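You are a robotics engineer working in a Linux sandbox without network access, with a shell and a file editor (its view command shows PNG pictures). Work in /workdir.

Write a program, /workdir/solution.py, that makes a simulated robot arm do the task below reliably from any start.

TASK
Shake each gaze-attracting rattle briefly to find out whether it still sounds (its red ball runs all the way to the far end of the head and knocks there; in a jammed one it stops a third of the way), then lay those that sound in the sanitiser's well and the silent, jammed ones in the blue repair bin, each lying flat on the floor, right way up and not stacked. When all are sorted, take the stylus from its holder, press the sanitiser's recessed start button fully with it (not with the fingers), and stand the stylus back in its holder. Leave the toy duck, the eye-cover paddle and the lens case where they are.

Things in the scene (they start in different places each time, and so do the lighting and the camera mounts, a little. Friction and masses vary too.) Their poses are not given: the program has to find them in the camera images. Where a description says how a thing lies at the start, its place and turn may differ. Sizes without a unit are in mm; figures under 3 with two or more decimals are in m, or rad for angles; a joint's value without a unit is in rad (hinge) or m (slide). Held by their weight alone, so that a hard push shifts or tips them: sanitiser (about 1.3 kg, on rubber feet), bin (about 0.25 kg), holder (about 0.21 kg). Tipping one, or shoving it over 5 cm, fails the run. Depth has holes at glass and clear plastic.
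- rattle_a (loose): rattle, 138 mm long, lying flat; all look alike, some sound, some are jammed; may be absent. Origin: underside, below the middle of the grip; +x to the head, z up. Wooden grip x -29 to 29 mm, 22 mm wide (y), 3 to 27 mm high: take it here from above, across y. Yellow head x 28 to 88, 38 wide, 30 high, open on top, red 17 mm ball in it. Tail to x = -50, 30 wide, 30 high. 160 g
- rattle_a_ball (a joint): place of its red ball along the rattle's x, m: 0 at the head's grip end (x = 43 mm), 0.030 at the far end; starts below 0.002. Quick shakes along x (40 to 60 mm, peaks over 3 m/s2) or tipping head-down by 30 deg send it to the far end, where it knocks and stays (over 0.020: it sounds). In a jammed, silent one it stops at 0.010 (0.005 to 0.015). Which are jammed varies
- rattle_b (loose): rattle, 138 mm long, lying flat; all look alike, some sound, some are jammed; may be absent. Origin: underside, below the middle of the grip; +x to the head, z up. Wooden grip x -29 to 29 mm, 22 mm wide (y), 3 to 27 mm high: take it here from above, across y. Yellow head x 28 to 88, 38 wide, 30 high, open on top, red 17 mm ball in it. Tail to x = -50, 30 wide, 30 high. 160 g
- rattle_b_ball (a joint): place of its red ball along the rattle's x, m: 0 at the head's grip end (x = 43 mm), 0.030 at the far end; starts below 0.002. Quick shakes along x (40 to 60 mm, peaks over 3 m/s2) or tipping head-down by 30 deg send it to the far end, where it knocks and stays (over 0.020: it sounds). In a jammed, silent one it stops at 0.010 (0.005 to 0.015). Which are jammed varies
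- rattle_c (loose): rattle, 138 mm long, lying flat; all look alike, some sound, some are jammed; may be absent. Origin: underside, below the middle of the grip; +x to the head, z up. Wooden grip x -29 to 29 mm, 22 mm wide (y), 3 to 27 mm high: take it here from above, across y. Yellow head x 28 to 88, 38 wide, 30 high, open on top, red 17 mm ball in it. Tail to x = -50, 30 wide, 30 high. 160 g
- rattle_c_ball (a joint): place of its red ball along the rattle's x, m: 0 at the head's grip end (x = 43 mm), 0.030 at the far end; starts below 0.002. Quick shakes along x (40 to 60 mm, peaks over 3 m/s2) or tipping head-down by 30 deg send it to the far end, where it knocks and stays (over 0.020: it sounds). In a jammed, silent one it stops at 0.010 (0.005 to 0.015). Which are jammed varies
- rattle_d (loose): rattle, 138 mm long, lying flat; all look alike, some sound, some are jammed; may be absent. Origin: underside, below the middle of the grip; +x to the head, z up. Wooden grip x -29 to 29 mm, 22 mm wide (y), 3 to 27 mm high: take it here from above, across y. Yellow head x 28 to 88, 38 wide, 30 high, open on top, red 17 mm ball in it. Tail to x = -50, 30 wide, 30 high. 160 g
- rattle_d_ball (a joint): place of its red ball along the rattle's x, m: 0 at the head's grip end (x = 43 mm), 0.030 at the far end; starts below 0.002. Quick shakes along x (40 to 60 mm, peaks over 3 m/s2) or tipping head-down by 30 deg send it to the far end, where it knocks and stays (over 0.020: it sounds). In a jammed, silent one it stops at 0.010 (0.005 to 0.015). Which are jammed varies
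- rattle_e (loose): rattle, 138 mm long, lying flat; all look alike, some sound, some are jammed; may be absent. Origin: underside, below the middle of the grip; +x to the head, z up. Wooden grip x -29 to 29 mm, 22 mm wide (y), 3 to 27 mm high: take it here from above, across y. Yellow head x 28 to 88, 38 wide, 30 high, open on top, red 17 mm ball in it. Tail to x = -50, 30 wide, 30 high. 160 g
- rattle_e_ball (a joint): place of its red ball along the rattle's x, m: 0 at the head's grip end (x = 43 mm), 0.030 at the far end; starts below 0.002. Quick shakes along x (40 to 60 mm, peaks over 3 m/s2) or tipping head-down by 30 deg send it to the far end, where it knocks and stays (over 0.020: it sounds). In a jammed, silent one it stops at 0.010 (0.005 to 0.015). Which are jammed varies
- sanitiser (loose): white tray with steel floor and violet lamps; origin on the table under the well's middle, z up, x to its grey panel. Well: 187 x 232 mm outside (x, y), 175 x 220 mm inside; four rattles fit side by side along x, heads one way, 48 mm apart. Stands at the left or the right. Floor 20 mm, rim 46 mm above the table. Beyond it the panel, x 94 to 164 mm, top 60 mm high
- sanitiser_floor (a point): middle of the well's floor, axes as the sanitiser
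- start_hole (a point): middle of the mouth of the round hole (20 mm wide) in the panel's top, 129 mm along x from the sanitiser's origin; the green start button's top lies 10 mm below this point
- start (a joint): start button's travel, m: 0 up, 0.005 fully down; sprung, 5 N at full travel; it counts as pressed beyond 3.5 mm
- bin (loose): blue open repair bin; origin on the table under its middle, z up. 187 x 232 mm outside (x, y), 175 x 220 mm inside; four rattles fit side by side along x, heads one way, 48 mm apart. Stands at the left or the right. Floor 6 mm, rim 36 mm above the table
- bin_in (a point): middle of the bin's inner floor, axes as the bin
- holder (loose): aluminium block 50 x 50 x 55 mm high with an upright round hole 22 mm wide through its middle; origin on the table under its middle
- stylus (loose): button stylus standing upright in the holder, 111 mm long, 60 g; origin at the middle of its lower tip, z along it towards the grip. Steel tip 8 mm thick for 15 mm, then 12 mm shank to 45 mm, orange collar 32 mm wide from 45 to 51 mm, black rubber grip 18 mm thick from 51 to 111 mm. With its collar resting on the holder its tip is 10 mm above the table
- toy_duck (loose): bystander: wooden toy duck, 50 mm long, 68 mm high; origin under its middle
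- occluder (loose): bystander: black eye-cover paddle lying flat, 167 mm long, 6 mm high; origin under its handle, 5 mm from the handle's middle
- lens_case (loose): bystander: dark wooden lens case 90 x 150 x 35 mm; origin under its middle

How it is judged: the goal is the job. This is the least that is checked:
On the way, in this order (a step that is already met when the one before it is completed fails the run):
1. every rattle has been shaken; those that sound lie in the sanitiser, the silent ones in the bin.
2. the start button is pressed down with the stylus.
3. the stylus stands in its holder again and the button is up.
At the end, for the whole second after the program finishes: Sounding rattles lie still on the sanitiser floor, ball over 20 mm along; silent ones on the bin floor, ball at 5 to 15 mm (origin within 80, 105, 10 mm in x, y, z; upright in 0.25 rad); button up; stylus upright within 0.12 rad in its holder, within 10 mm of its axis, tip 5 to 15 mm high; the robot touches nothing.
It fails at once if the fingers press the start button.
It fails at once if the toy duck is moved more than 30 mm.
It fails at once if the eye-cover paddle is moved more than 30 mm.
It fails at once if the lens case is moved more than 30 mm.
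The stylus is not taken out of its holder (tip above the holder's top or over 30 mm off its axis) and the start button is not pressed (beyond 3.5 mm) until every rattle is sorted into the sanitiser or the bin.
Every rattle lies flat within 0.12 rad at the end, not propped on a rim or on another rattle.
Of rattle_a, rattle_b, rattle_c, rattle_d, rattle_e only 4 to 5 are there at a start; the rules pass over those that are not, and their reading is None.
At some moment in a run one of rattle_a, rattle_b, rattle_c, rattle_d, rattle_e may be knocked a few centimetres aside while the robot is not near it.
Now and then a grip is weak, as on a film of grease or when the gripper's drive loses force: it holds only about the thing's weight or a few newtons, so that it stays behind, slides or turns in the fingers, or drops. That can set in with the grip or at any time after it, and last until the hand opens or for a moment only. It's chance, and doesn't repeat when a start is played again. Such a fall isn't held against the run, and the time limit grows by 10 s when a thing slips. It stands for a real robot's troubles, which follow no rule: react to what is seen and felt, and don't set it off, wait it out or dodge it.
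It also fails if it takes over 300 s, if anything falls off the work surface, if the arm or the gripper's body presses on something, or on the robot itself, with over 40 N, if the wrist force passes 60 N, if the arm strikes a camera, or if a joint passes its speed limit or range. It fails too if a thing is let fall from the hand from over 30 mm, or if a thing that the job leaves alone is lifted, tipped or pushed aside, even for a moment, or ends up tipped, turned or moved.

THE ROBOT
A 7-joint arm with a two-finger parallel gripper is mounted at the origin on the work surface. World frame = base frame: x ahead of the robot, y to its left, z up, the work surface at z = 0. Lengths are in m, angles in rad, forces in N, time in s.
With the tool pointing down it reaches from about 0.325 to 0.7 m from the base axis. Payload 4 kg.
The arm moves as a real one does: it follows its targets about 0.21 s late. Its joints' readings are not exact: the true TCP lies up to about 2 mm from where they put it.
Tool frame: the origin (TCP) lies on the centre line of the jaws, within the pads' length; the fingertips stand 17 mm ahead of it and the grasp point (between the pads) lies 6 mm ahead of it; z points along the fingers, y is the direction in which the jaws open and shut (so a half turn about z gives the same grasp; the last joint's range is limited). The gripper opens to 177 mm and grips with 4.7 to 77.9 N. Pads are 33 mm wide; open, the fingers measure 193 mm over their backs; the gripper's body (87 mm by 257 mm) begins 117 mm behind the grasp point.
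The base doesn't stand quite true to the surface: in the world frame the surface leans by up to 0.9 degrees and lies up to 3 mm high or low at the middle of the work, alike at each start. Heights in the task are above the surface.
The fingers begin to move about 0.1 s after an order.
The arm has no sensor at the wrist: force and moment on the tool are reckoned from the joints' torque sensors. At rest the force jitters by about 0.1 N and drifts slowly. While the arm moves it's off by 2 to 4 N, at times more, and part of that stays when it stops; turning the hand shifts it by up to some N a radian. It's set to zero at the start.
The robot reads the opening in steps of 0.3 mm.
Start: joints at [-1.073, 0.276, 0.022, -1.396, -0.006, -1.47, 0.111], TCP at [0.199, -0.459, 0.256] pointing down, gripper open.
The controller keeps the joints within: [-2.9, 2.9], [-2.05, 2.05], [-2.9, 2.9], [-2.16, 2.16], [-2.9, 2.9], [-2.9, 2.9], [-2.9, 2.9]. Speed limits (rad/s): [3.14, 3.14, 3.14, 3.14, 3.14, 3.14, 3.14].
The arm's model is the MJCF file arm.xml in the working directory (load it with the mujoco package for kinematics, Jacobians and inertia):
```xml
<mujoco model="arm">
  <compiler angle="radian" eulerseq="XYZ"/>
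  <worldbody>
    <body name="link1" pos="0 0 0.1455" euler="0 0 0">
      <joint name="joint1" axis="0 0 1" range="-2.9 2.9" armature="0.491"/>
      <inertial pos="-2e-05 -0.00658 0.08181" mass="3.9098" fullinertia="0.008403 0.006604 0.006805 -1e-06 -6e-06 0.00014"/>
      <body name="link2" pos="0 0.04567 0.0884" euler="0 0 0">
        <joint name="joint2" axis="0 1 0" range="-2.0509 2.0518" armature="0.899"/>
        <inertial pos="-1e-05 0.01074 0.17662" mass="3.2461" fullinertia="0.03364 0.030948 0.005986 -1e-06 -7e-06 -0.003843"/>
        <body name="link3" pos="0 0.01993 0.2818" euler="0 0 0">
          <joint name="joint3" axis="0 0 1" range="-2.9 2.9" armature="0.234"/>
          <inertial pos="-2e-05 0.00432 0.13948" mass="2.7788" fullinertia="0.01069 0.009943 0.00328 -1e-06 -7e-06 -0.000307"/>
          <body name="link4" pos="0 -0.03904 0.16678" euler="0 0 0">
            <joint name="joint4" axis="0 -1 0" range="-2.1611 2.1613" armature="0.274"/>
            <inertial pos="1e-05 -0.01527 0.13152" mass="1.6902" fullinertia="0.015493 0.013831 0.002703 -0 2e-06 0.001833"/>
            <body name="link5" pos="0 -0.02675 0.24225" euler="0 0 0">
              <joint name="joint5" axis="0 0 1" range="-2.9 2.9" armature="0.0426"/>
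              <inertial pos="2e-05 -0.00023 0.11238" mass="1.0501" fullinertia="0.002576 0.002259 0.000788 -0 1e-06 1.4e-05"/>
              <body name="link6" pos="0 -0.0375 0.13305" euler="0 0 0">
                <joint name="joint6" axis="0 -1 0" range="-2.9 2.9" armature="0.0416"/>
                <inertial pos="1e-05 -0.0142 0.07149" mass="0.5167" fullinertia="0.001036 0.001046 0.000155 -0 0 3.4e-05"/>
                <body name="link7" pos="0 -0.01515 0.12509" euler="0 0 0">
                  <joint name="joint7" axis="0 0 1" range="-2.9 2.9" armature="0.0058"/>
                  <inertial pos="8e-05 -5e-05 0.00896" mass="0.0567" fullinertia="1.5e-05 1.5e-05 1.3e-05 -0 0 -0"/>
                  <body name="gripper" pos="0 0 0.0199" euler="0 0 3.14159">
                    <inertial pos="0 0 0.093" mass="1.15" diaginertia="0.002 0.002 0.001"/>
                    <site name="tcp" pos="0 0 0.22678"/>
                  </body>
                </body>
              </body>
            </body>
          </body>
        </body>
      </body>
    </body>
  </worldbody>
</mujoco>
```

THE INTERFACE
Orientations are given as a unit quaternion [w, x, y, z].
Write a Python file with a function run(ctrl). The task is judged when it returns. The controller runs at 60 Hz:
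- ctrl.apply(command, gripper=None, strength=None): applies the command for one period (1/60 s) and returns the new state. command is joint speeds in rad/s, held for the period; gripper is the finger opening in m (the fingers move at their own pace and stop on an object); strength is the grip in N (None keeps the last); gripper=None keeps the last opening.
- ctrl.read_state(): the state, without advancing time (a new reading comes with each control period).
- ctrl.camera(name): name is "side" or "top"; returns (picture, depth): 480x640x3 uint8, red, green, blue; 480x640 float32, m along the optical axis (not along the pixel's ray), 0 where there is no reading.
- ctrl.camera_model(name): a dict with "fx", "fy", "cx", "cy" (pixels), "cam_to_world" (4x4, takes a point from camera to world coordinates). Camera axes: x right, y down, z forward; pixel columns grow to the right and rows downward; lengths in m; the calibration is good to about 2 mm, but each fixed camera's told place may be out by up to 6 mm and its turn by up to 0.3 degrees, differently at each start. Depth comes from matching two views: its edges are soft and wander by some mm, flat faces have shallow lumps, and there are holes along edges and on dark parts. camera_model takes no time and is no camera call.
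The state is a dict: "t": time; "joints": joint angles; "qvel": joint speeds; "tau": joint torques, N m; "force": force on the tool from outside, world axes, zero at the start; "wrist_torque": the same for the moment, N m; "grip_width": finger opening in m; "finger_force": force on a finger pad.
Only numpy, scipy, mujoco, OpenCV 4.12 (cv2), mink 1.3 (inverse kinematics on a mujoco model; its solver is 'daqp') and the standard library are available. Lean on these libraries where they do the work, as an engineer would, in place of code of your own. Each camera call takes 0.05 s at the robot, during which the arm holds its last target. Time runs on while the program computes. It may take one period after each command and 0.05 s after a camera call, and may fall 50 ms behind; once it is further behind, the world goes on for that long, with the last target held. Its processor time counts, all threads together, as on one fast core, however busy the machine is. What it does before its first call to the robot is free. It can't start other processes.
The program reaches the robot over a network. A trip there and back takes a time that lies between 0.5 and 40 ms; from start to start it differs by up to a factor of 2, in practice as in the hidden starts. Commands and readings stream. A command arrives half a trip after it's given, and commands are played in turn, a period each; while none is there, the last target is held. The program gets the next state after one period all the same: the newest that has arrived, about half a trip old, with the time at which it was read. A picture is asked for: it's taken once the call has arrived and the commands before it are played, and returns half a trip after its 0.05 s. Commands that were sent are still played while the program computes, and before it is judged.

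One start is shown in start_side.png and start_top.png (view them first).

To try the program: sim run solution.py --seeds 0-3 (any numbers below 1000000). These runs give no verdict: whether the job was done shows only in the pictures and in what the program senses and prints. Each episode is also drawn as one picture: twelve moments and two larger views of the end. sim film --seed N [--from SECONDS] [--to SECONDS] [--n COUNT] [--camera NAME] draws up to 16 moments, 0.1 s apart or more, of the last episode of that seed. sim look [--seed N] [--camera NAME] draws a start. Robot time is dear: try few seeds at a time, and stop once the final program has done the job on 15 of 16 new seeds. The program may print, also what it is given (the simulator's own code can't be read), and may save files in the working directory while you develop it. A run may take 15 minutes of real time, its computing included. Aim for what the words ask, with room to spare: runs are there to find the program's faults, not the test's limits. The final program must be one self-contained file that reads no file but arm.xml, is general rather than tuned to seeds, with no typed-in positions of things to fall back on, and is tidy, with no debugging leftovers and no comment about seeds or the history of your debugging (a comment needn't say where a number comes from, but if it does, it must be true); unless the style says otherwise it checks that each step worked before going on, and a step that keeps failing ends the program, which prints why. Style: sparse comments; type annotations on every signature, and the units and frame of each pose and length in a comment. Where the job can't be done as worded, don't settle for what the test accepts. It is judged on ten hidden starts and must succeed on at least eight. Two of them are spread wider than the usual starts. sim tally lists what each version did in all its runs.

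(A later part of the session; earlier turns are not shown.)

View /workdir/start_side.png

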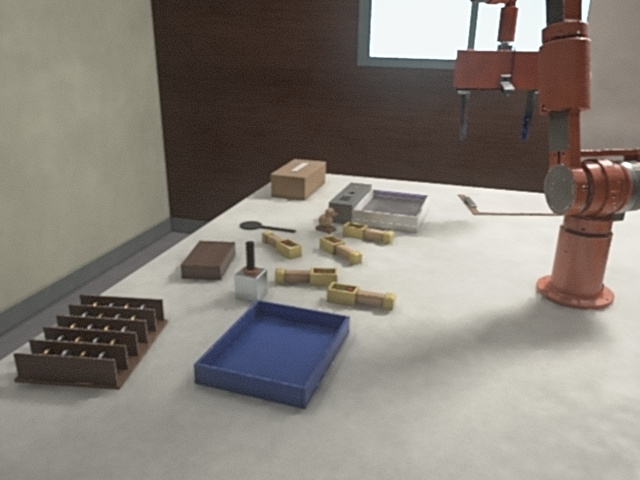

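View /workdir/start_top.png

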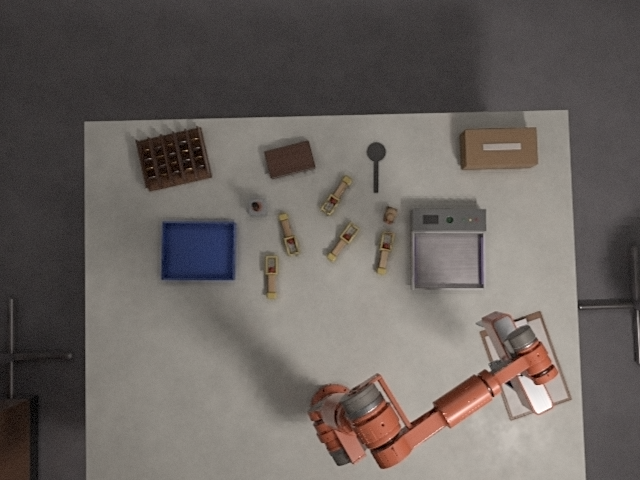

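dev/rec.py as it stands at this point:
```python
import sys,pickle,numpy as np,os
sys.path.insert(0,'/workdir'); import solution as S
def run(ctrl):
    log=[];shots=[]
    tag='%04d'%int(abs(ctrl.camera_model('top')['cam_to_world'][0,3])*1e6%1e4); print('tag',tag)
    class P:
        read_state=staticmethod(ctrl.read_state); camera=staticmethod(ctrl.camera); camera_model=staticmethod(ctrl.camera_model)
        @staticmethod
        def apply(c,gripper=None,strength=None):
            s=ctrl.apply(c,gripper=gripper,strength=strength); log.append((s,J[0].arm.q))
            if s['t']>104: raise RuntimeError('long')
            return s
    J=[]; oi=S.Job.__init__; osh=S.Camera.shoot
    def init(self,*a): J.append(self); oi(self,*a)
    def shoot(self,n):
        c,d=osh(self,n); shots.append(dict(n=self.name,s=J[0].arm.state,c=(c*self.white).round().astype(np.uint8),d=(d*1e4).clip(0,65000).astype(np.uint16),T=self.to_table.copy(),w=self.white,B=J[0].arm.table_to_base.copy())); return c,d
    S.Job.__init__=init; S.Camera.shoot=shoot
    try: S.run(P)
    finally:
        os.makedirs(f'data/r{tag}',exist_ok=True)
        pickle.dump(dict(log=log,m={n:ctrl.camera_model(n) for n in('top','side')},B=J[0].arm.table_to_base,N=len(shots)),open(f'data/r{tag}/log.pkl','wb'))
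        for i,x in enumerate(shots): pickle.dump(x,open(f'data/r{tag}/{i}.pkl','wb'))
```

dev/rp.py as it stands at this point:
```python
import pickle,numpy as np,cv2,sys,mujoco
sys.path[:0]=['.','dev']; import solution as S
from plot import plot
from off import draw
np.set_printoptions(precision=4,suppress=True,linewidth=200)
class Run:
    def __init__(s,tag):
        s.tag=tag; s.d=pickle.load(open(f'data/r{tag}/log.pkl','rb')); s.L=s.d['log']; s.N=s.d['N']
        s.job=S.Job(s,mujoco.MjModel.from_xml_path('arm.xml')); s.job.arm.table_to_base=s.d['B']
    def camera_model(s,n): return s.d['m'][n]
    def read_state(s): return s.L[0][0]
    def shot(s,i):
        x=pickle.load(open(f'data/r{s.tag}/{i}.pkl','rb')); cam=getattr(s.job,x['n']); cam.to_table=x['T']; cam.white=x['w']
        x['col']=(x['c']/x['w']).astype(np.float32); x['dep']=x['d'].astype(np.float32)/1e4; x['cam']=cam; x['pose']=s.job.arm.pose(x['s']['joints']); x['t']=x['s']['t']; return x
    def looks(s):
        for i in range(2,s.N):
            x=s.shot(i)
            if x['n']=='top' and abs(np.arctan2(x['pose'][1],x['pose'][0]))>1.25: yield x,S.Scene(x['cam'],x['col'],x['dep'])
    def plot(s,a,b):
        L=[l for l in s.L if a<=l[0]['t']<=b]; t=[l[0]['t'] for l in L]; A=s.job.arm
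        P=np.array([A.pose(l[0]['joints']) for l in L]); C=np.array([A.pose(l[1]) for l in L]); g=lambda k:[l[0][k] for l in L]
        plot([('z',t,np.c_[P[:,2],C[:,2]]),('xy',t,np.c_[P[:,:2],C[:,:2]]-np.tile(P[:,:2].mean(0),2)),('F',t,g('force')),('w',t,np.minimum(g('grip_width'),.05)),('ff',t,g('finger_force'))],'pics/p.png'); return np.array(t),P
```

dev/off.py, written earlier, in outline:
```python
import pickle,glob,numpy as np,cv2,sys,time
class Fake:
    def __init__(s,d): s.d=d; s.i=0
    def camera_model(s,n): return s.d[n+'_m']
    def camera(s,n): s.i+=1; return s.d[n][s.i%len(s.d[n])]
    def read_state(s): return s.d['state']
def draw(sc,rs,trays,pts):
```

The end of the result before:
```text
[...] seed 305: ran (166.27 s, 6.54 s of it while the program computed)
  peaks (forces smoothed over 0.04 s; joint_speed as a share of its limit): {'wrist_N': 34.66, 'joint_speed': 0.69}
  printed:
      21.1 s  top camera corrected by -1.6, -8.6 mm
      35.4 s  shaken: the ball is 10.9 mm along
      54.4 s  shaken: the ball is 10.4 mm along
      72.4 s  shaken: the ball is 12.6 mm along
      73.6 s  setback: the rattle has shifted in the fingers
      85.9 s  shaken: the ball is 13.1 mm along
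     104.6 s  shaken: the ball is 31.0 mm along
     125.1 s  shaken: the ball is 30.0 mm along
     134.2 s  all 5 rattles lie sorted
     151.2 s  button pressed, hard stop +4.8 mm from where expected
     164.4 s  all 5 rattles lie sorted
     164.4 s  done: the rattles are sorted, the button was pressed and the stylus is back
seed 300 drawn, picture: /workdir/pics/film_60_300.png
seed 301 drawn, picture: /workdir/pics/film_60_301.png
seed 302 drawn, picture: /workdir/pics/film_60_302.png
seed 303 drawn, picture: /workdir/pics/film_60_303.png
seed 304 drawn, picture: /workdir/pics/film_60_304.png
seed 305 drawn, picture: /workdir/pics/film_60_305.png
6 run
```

```bash
cd /workdir && sed -i "s/s\['t'\]>104/s['t']>290/" dev/rec.py && rm -rf data/r1817/none; sim run dev/rec.py --seeds 301,302,305 2>&1 | tail -50; cat dev/plot.py | head -30
```

```text
      36.2 s  shaken: the ball is 10.4 mm along
      56.6 s  shaken: the ball is 30.9 mm along
      75.8 s  shaken: the ball is 31.1 mm along
      95.5 s  shaken: the ball is 30.7 mm along
     116.5 s  shaken: the ball is 10.0 mm along
     124.7 s  all 5 rattles lie sorted
     141.3 s  button pressed, hard stop -0.1 mm from where expected
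     154.1 s  all 5 rattles lie sorted
     154.1 s  done: the rattles are sorted, the button was pressed and the stylus is back
seed 302: ran (67.1 s, 1.08 s of it while the program computed)
  peaks (forces smoothed over 0.04 s; joint_speed as a share of its limit): {'wrist_N': 12.79, 'joint_speed': 0.75}
  printed:
    tag 8396
      21.1 s  top camera corrected by -8.0, +3.4 mm
      35.2 s  shaken: the ball is 9.9 mm along
      54.2 s  shaken: the ball is 9.9 mm along
      60.4 s  setback: the hand cannot reach [ 0.576  0.515  0.15  -0.253 -0.001]
      60.6 s  setback: the hand cannot reach [ 0.576  0.515  0.15  -0.253 -0.001]
      60.9 s  setback: the hand cannot reach [ 0.576  0.515  0.15  -0.253 -0.001]
      61.1 s  setback: the hand cannot reach [ 0.576  0.515  0.15  -0.253 -0.001]
      61.3 s  setback: the hand cannot reach [ 0.576  0.515  0.15  -0.253 -0.001]
      61.6 s  setback: the hand cannot reach [ 0.576  0.515  0.15  -0.253 -0.001]
      61.8 s  setback: the hand cannot reach [ 0.576  0.515  0.15  -0.253 -0.001]
      62.0 s  setback: the hand cannot reach [ 0.576  0.515  0.15  -0.253 -0.001]
      62.3 s  setback: the hand cannot reach [ 0.576  0.515  0.15  -0.253 -0.001]
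      62.5 s  setback: the hand cannot reach [ 0.576  0.515  0.15  -0.253 -0.001]
      62.7 s  setback: the hand cannot reach [ 0.576  0.515  0.15  -0.253 -0.001]
      64.2 s  setback: the hand cannot reach [ 0.576  0.515  0.15  -0.253 -0.001]
      65.7 s  stopped: sorting keeps failing: the hand cannot reach [ 0.576  0.515  0.15  -0.253 -0.001]
seed 305: ran (168.55 s, 4.79 s of it while the program computed)
  peaks (forces smoothed over 0.04 s; joint_speed as a share of its limit): {'wrist_N': 15.28, 'joint_speed': 0.69}
  printed:
    tag 3793
      21.0 s  top camera corrected by -1.8, -8.7 mm
      34.1 s  shaken: the ball is 4.7 mm along
      36.8 s  shaken: the ball is 2.6 mm along
      36.8 s  setback: the ball's place stays unclear
      50.9 s  shaken: the ball is 10.5 mm along
      68.9 s  shaken: the ball is 9.7 mm along
      86.9 s  shaken: the ball is 10.2 mm along
     105.9 s  shaken: the ball is 31.1 mm along
     126.3 s  shaken: the ball is 30.0 mm along
     135.7 s  all 5 rattles lie sorted
     152.6 s  button pressed, hard stop +0.4 mm from where expected
     166.3 s  all 5 rattles lie sorted
     166.3 s  done: the rattles are sorted, the button was pressed and the stylus is back
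seed 301 drawn, picture: /workdir/pics/film_63_301.png
seed 302 drawn, picture: /workdir/pics/film_63_302.png
seed 305 drawn, picture: /workdir/pics/film_63_305.png
3 run
import numpy as np,cv2
COL=[(200,0,0),(0,150,0),(0,0,220),(0,150,200),(180,0,180),(150,150,0),(0,0,0)]
def plot(panels,path,W=1500,H=260):
    out=[]
    for name,t,Y in panels:
        Y=np.array(Y,float).reshape(len(t),-1); t=np.array(t); I=np.full((H,W,3),255,np.uint8); lo,hi=np.nanmin(Y),np.nanmax(Y)+1e-9
        for x in np.linspace(t[0],t[-1],16):
            u=int(60+(x-t[0])/(t[-1]-t[0])*(W-70)); cv2.line(I,(u,0),(u,H),(230,)*3); cv2.putText(I,f'{x:.1f}',(u-15,H-2),0,.4,(0,0,0))
        for y in np.linspace(lo,hi,6):
            v=int(H-15-(y-lo)/(hi-lo)*(H-30)); cv2.line(I,(60,v),(W,v),(230,)*3); cv2.putText(I,f'{y:.4g}',(0,v),0,.4,(0,0,0))
        for k in range(Y.shape[1]):
            cv2.polylines(I,[np.c_[60+(t-t[0])/(t[-1]-t[0])*(W-70),H-15-(Y[:,k]-lo)/(hi-lo)*(H-30)].astype(np.int32)],False,COL[k%7],1,cv2.LINE_AA)
        cv2.putText(I,name,(80,14),0,.5,(0,0,0)); out.append(I)
    cv2.imwrite(path,np.vstack(out))
```

```bash
cd /workdir && grep -h "hard stop" /tmp/bash_jobs.*/*/stdout | grep -v say | awk '{print $7}' | tr '\n' ' '; echo; sed -n '/def carry/,/def sort_rattles/p' solution.py; sed -n '/def sort_rattles/,/find_trays/p' solution.py; python - <<'E'
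import sys; sys.path.insert(0,'dev')
from rp import *
r=Run('8396')
for x,sc in r.looks():
    r.job.find_trays(sc); print(x['t'],{k:t.flat for k,t in r.job.trays.items()},r.job.hole,[q.flat for q in sc.find_rattles(list(r.job.trays.values()))])
print(r.L[-1][1], r.job.arm.pose(r.L[-1][1]))
E
```

View /workdir/pics/film_63_302.png

```text

    def carry(self, goal: Array, obstacles: Array, outline: Box = RATTLE) -> None:
        """Takes the held thing, with this outline about the hand, to a hand pose by the lowest way round."""
        arm = self.arm
        padded = cv2.dilate(obstacles, np.ones((9, 9)))
        body = box_points(outline, 0.008, 0.012)
        routes = []
        for bulge in (0.0, -0.05, 0.05, -0.1, 0.1, -0.2):
            poses = sweep(arm.pose(), goal, bulge)
            below = np.array([lookup(padded, to_table(pose[[0, 1, 3]], body)).max() for pose in poses])
            routes.append((below.max() + below.mean() + 0.05 * abs(bulge), below.max(), bulge))
        _, below, bulge = min(routes)
        z = max(below + GRASP_Z + 0.022, goal[2], arm.pose()[2])
        arm.rise(z)
        arm.check_firm()
        arm.follow(sweep(arm.pose(), at_height(goal, z), bulge))
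        if z > goal[2] + 0.001:
            arm.line(goal, speed=0.2)

    def sort_rattles(self) -> None:
    def sort_rattles(self) -> None:
        """Looks and deals with one rattle at a time until a look shows all of them sorted."""
        trouble = "the rattles do not stay sorted"
        for _ in range(14):
            try:
                scene = self.look()
                self.find_trays(scene)
24.05 {'sanitiser': array([ 0.3719, -0.4023,  0.0061]), 'bin': array([0.5669, 0.4282, 0.0139])} [ 0.5009 -0.4015] [array([ 0.4648,  0.1138, -2.8206]), array([ 0.6039,  0.0856, -0.0886]), array([ 0.4241, -0.0445,  1.5565]), array([ 0.4007, -0.1903, -0.0045]), array([ 0.6841, -0.1706, -3.178 ])]
43.35 {'sanitiser': array([ 0.3719, -0.4025,  0.0059]), 'bin': array([ 0.5886,  0.4872, -0.2531])} [ 0.5009 -0.4017] [array([ 0.4648,  0.1139, -2.8215]), array([ 0.4007, -0.1902,  0.0003]), array([ 0.6039,  0.0856, -0.0883]), array([ 0.684 , -0.1705, -3.1765]), array([0.5466, 0.45  , 0.0143])]
[ 0.7943  1.0701 -0.     -0.6027  0.0056 -1.4583  1.0471] [ 0.5765  0.5146  0.0135 -0.2534 -0.0008]
```

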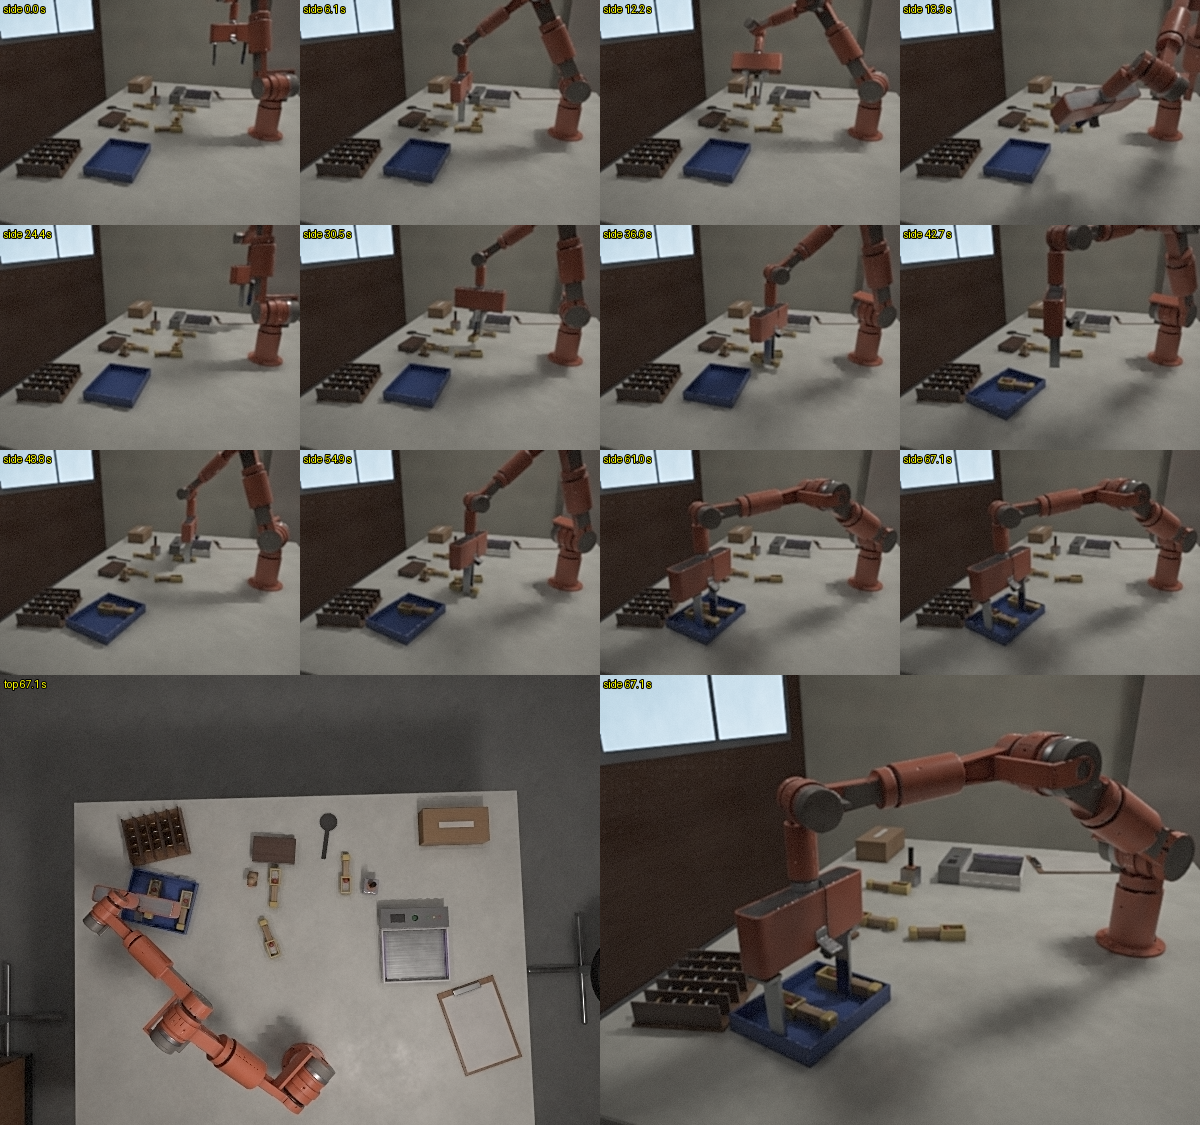

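```bash
cd /workdir && sim film --seed 302 --from 36 --to 39.3 --n 12 --camera side; python - <<'E'
import sys; sys.path.insert(0,'dev')
from rp import *
r=Run('8396'); r.plot(30,43)
E
```

```text
picture: /workdir/pics/part_3_302.png
```

View /workdir/pics/part_3_302.png

View /workdir/pics/p.png

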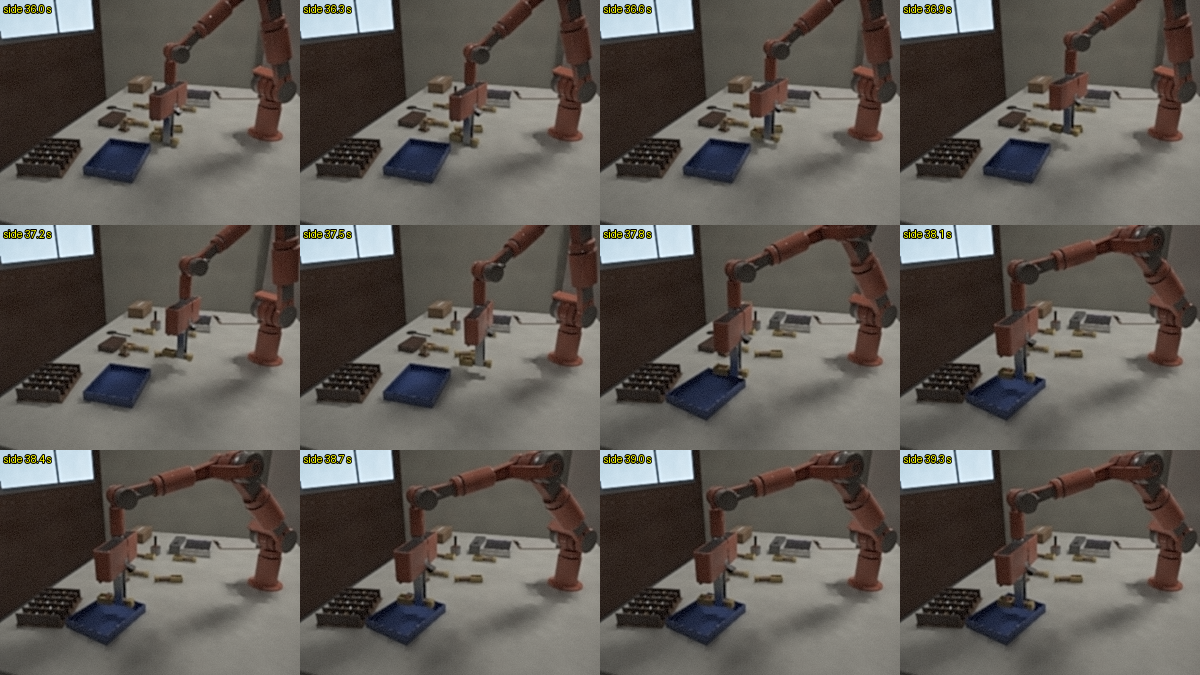

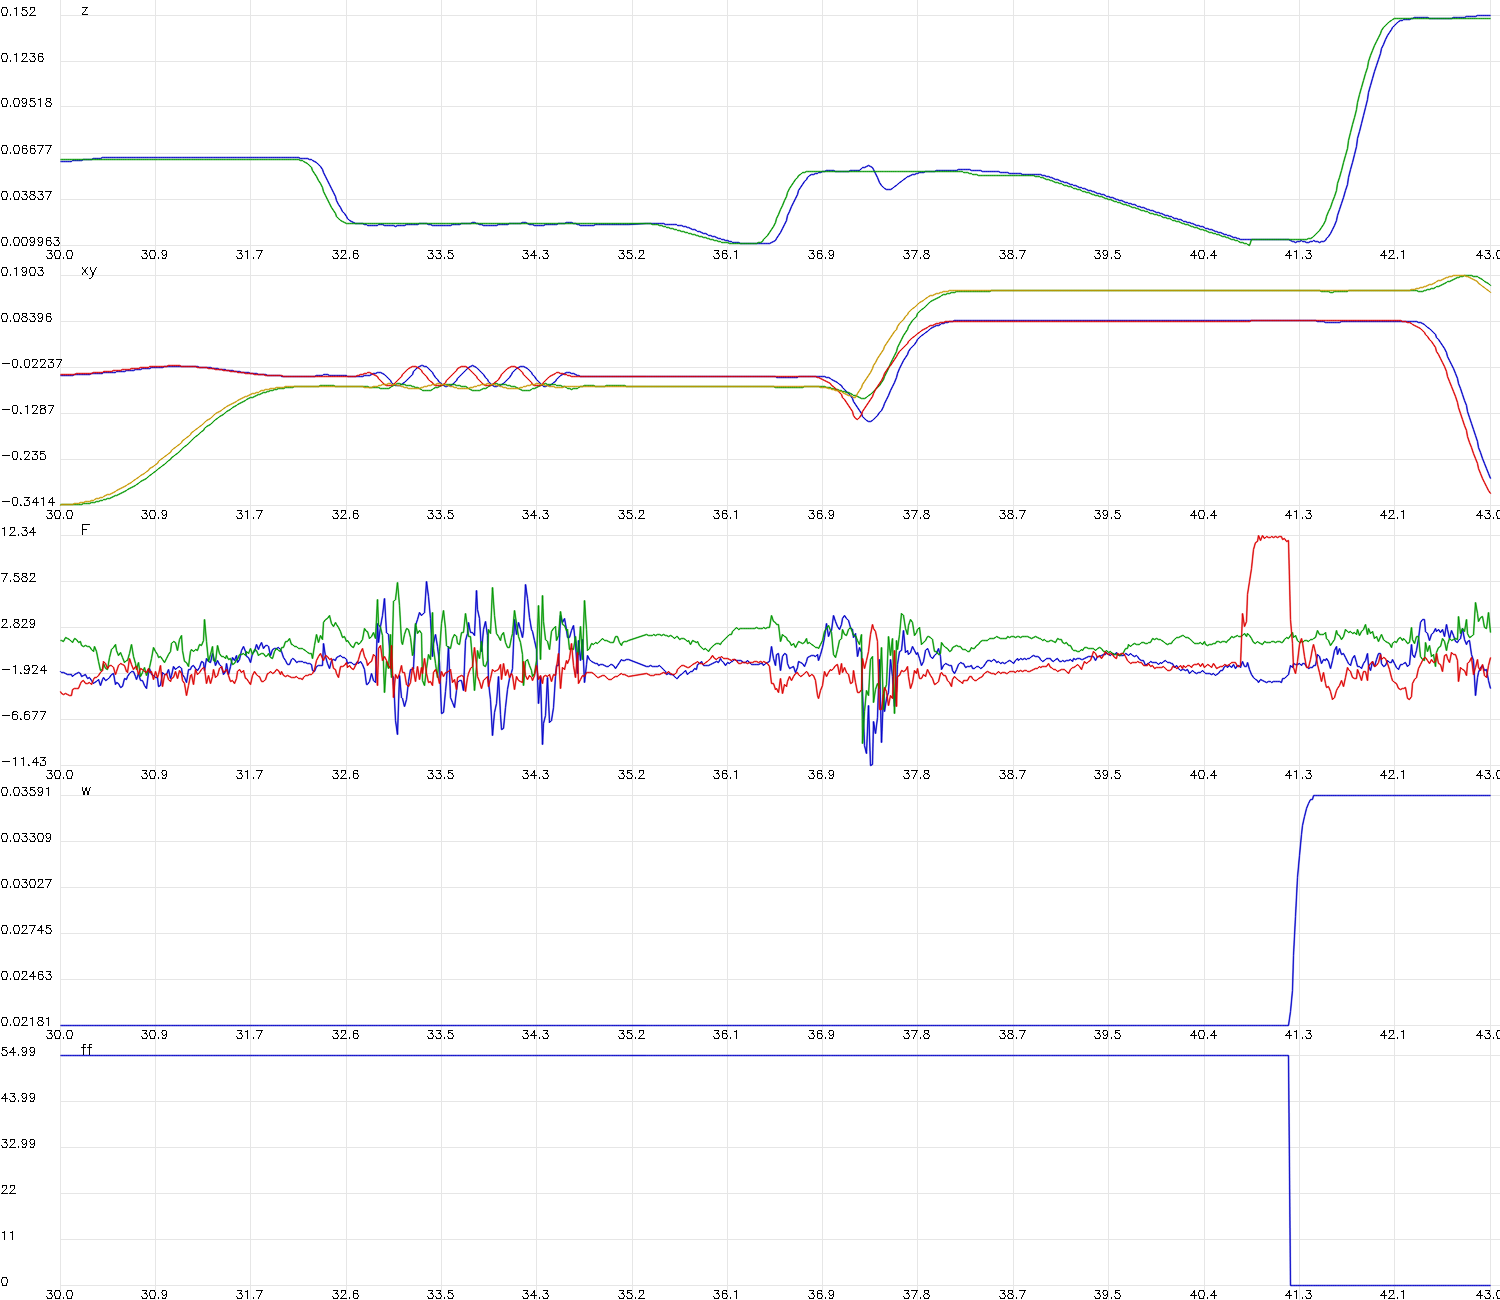

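```bash
cd /workdir && cat > dev/t13.py <<'E'
from rp import *
from off import Fake
import glob
SC=[]
for f in sorted(glob.glob('data/cap*')):
    j=S.Job(Fake(pickle.load(open(f,'rb'))),mujoco.MjModel.from_xml_path('arm.xml')); c,D=j.top.shoot(4); j.top.level(c,D); SC.append((f[5:11],j,j.top.to_table,c/j.top.white,D))
for f in glob.glob('data/r*'):
    r=Run(f[6:])
    for x,sc in list(r.looks())[:1]: SC.append((f[5:]+'@%d'%x['t'],r.job,x['T'],x['col'],x['dep']))
for name,j,T,c,D in SC:
    j.top.to_table=T; sc=S.Scene(j.top,c.astype(np.float32),D); j.find_trays(sc); pad=cv2.dilate(sc.obstacles,np.ones((15,15))); o=[]
    for t in j.trays.values():
        P=S.box_points(S.WELL,.003); P=P[~S.inside(P,S.WELL)]; h=S.lookup(pad,S.to_table(t.flat,P)); o+=[h.min(),np.median(h)]
    st=sc.stylus_in_holder(); rs=sc.find_rattles(list(j.trays.values()))
    m=(sc.height>.035)&(S.MAP_RADIUS>.3)&(S.MAP_RADIUS<.85)&(np.linalg.norm(S.MAP_XY-st,axis=-1)>.045)&(np.abs(S.MAP_XY[...,1])<.4)
    for q in rs: m&=~S.inside(S.to_local(q.flat,S.MAP_XY),S.RATTLE,.004)
    for t in j.trays.values(): m&=~S.inside(S.to_local(t.flat,S.MAP_XY),(-.1,.17,.12),.01)
    print(f"{name:10s} san,bin",np.round(o,3),'stylus %.3f'%S.lookup(pad,st),'rattle %.3f'%min(S.lookup(pad,S.to_table(q.flat,[.06,0])) for q in rs),'others',[(int(b.sum()),round(float(sc.obstacles[b].max()),3)) for b in S.blobs(m) if b.sum()>40])
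E
python dev/t13.py; python - <<'E'
import sys; sys.path.insert(0,'dev')
from rp import *
for tag in('8396','3793'):
    r=Run(tag); A=r.job.arm; t=np.array([l[0]['t'] for l in r.L]); P=np.array([A.pose(l[0]['joints']) for l in r.L]); C=np.array([A.pose(l[1]) for l in r.L])
    lev=np.array([np.ptp(C[max(i-25,0):i+1,2])<.001 for i in range(len(t))]); e=(P[:,2]-C[:,2])*lev
    acc=np.r_[0,np.linalg.norm(np.diff(C[:,:3],2,axis=0),axis=1)*3600,0]
    print(tag,[(round(t[i],1),round(e[i]*1e3,1),round(acc[max(i-30,0):i].max(),1)) for i in range(30,len(t)-30) if e[i]<-.002 and e[i]==e[i-30:i+30].min()])
E
```

```text
cap0_9     san,bin [0.031 0.046 0.022 0.025] stylus 0.114 rattle 0.026 others [(1288, 0.046), (353, 0.075)]
cap10_     san,bin [0.033 0.044 0.019 0.027] stylus 0.116 rattle 0.023 others [(668, 0.043), (270, 0.041), (259, 0.064)]
cap11_     san,bin [0.031 0.046 0.02  0.026] stylus 0.115 rattle 0.023 others [(1624, 0.044), (256, 0.068)]
cap12_     san,bin [0.031 0.045 0.019 0.025] stylus 0.112 rattle 0.029 others [(2138, 0.047), (259, 0.067)]
cap13_     san,bin [0.033 0.043 0.02  0.026] stylus 0.118 rattle 0.029 others [(1136, 0.044), (321, 0.071), (195, 0.042)]
cap14_     san,bin [0.033 0.044 0.021 0.024] stylus 0.117 rattle 0.027 others [(517, 0.044), (301, 0.068), (126, 0.04)]
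cap15_     san,bin [0.032 0.044 0.018 0.025] stylus 0.116 rattle 0.025 others [(972, 0.043), (288, 0.075)]
cap16_     san,bin [0.    0.045 0.023 0.027] stylus 0.112 rattle 0.024 others [(295, 0.068), (254, 0.042), (118, 0.041), (94, 0.041), (43, 0.039)]
cap17_     san,bin [0.035 0.046 0.018 0.026] stylus 0.114 rattle 0.026 others [(1639, 0.044), (303, 0.069)]
cap18_     san,bin [0.032 0.042 0.021 0.027] stylus 0.110 rattle 0.028 others [(289, 0.069), (52, 0.04)]
cap19_     san,bin [0.031 0.044 0.017 0.025] stylus 0.115 rattle 0.025 others [(290, 0.067), (97, 0.042), (45, 0.04)]
cap1_9     san,bin [0.034 0.044 0.018 0.025] stylus 0.116 rattle 0.024 others [(697, 0.043), (241, 0.065)]
cap20_     san,bin [0.033 0.047 0.019 0.026] stylus 0.114 rattle 0.026 others [(269, 0.065), (223, 0.042), (161, 0.041), (153, 0.04), (112, 0.041)]
cap21_     san,bin [0.    0.045 0.018 0.027] stylus 0.110 rattle 0.028 others [(314, 0.067)]
cap2_9     san,bin [0.028 0.043 0.02  0.026] stylus 0.119 rattle 0.026 others [(1295, 0.046), (304, 0.072), (56, 0.04)]
cap3_9     san,bin [0.033 0.046 0.    0.027] stylus 0.113 rattle 0.025 others [(416, 0.043), (407, 0.043), (300, 0.067), (157, 0.043)]
cap4_2     san,bin [0.031 0.045 0.018 0.025] stylus 0.113 rattle 0.028 others [(1433, 0.045), (278, 0.066)]
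cap5_2     san,bin [0.031 0.043 0.019 0.026] stylus 0.115 rattle 0.026 others [(2260, 0.046), (297, 0.066)]
cap6_7     san,bin [0.032 0.046 0.017 0.025] stylus 0.111 rattle 0.026 others [(753, 0.045), (373, 0.042), (313, 0.071)]
cap7_7     san,bin [0.028 0.044 0.02  0.027] stylus 0.116 rattle 0.027 others [(288, 0.041)]
cap8_7     san,bin [0.036 0.045 0.    0.026] stylus 0.113 rattle 0.023 others [(797, 0.043), (269, 0.067), (62, 0.041)]
cap9_7     san,bin [0.034 0.041 0.    0.025] stylus 0.119 rattle 0.024 others [(1098, 0.047), (335, 0.069), (68, 0.042), (42, 0.042)]
r4847@24   san,bin [0.03  0.042 0.02  0.026] stylus 0.119 rattle 0.027 others [(1054, 0.046), (275, 0.069), (62, 0.041)]
r3793@24   san,bin [0.034 0.045 0.017 0.025] stylus 0.114 rattle 0.026 others [(487, 0.044), (296, 0.069), (85, 0.041), (47, 0.041)]
r4528@22   san,bin [0.033 0.042 0.019 0.026] stylus 0.114 rattle 0.026 others [(1244, 0.044), (291, 0.069)]
r1817@23   san,bin [0.032 0.046 0.02  0.026] stylus 0.115 rattle 0.025 others [(1492, 0.045), (342, 0.073)]
r5841@24   san,bin [0.03  0.045 0.02  0.026] stylus 0.113 rattle 0.025 others [(572, 0.046), (331, 0.066), (184, 0.042)]
r5070@21   san,bin [0.035 0.046 0.02  0.026] stylus 0.116 rattle 0.027 others [(508, 0.043), (494, 0.044), (326, 0.068)]
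r8396@24   san,bin [0.032 0.044 0.02  0.027] stylus 0.113 rattle 0.026 others [(1910, 0.047), (306, 0.067)]
8396 [(np.float64(9.9), np.float64(-2.5), np.float64(0.0)), (np.float64(13.5), np.float64(-3.4), np.float64(0.0)), (np.float64(21.4), np.float64(-2.7), np.float64(0.0)), (np.float64(37.5), np.float64(-11.2), np.float64(37.4)), (np.float64(41.4), np.float64(-2.1), np.float64(0.6))]
3793 [(np.float64(10.2), np.float64(-2.2), np.float64(0.0)), (np.float64(12.7), np.float64(-2.0), np.float64(2.0)), (np.float64(13.8), np.float64(-2.3), np.float64(0.0)), (np.float64(18.2), np.float64(-2.5), np.float64(0.0)), (np.float64(124.3), np.float64(-2.3), np.float64(5.1)), (np.float64(161.3), np.float64(-2.0), np.float64(0.6))]
```

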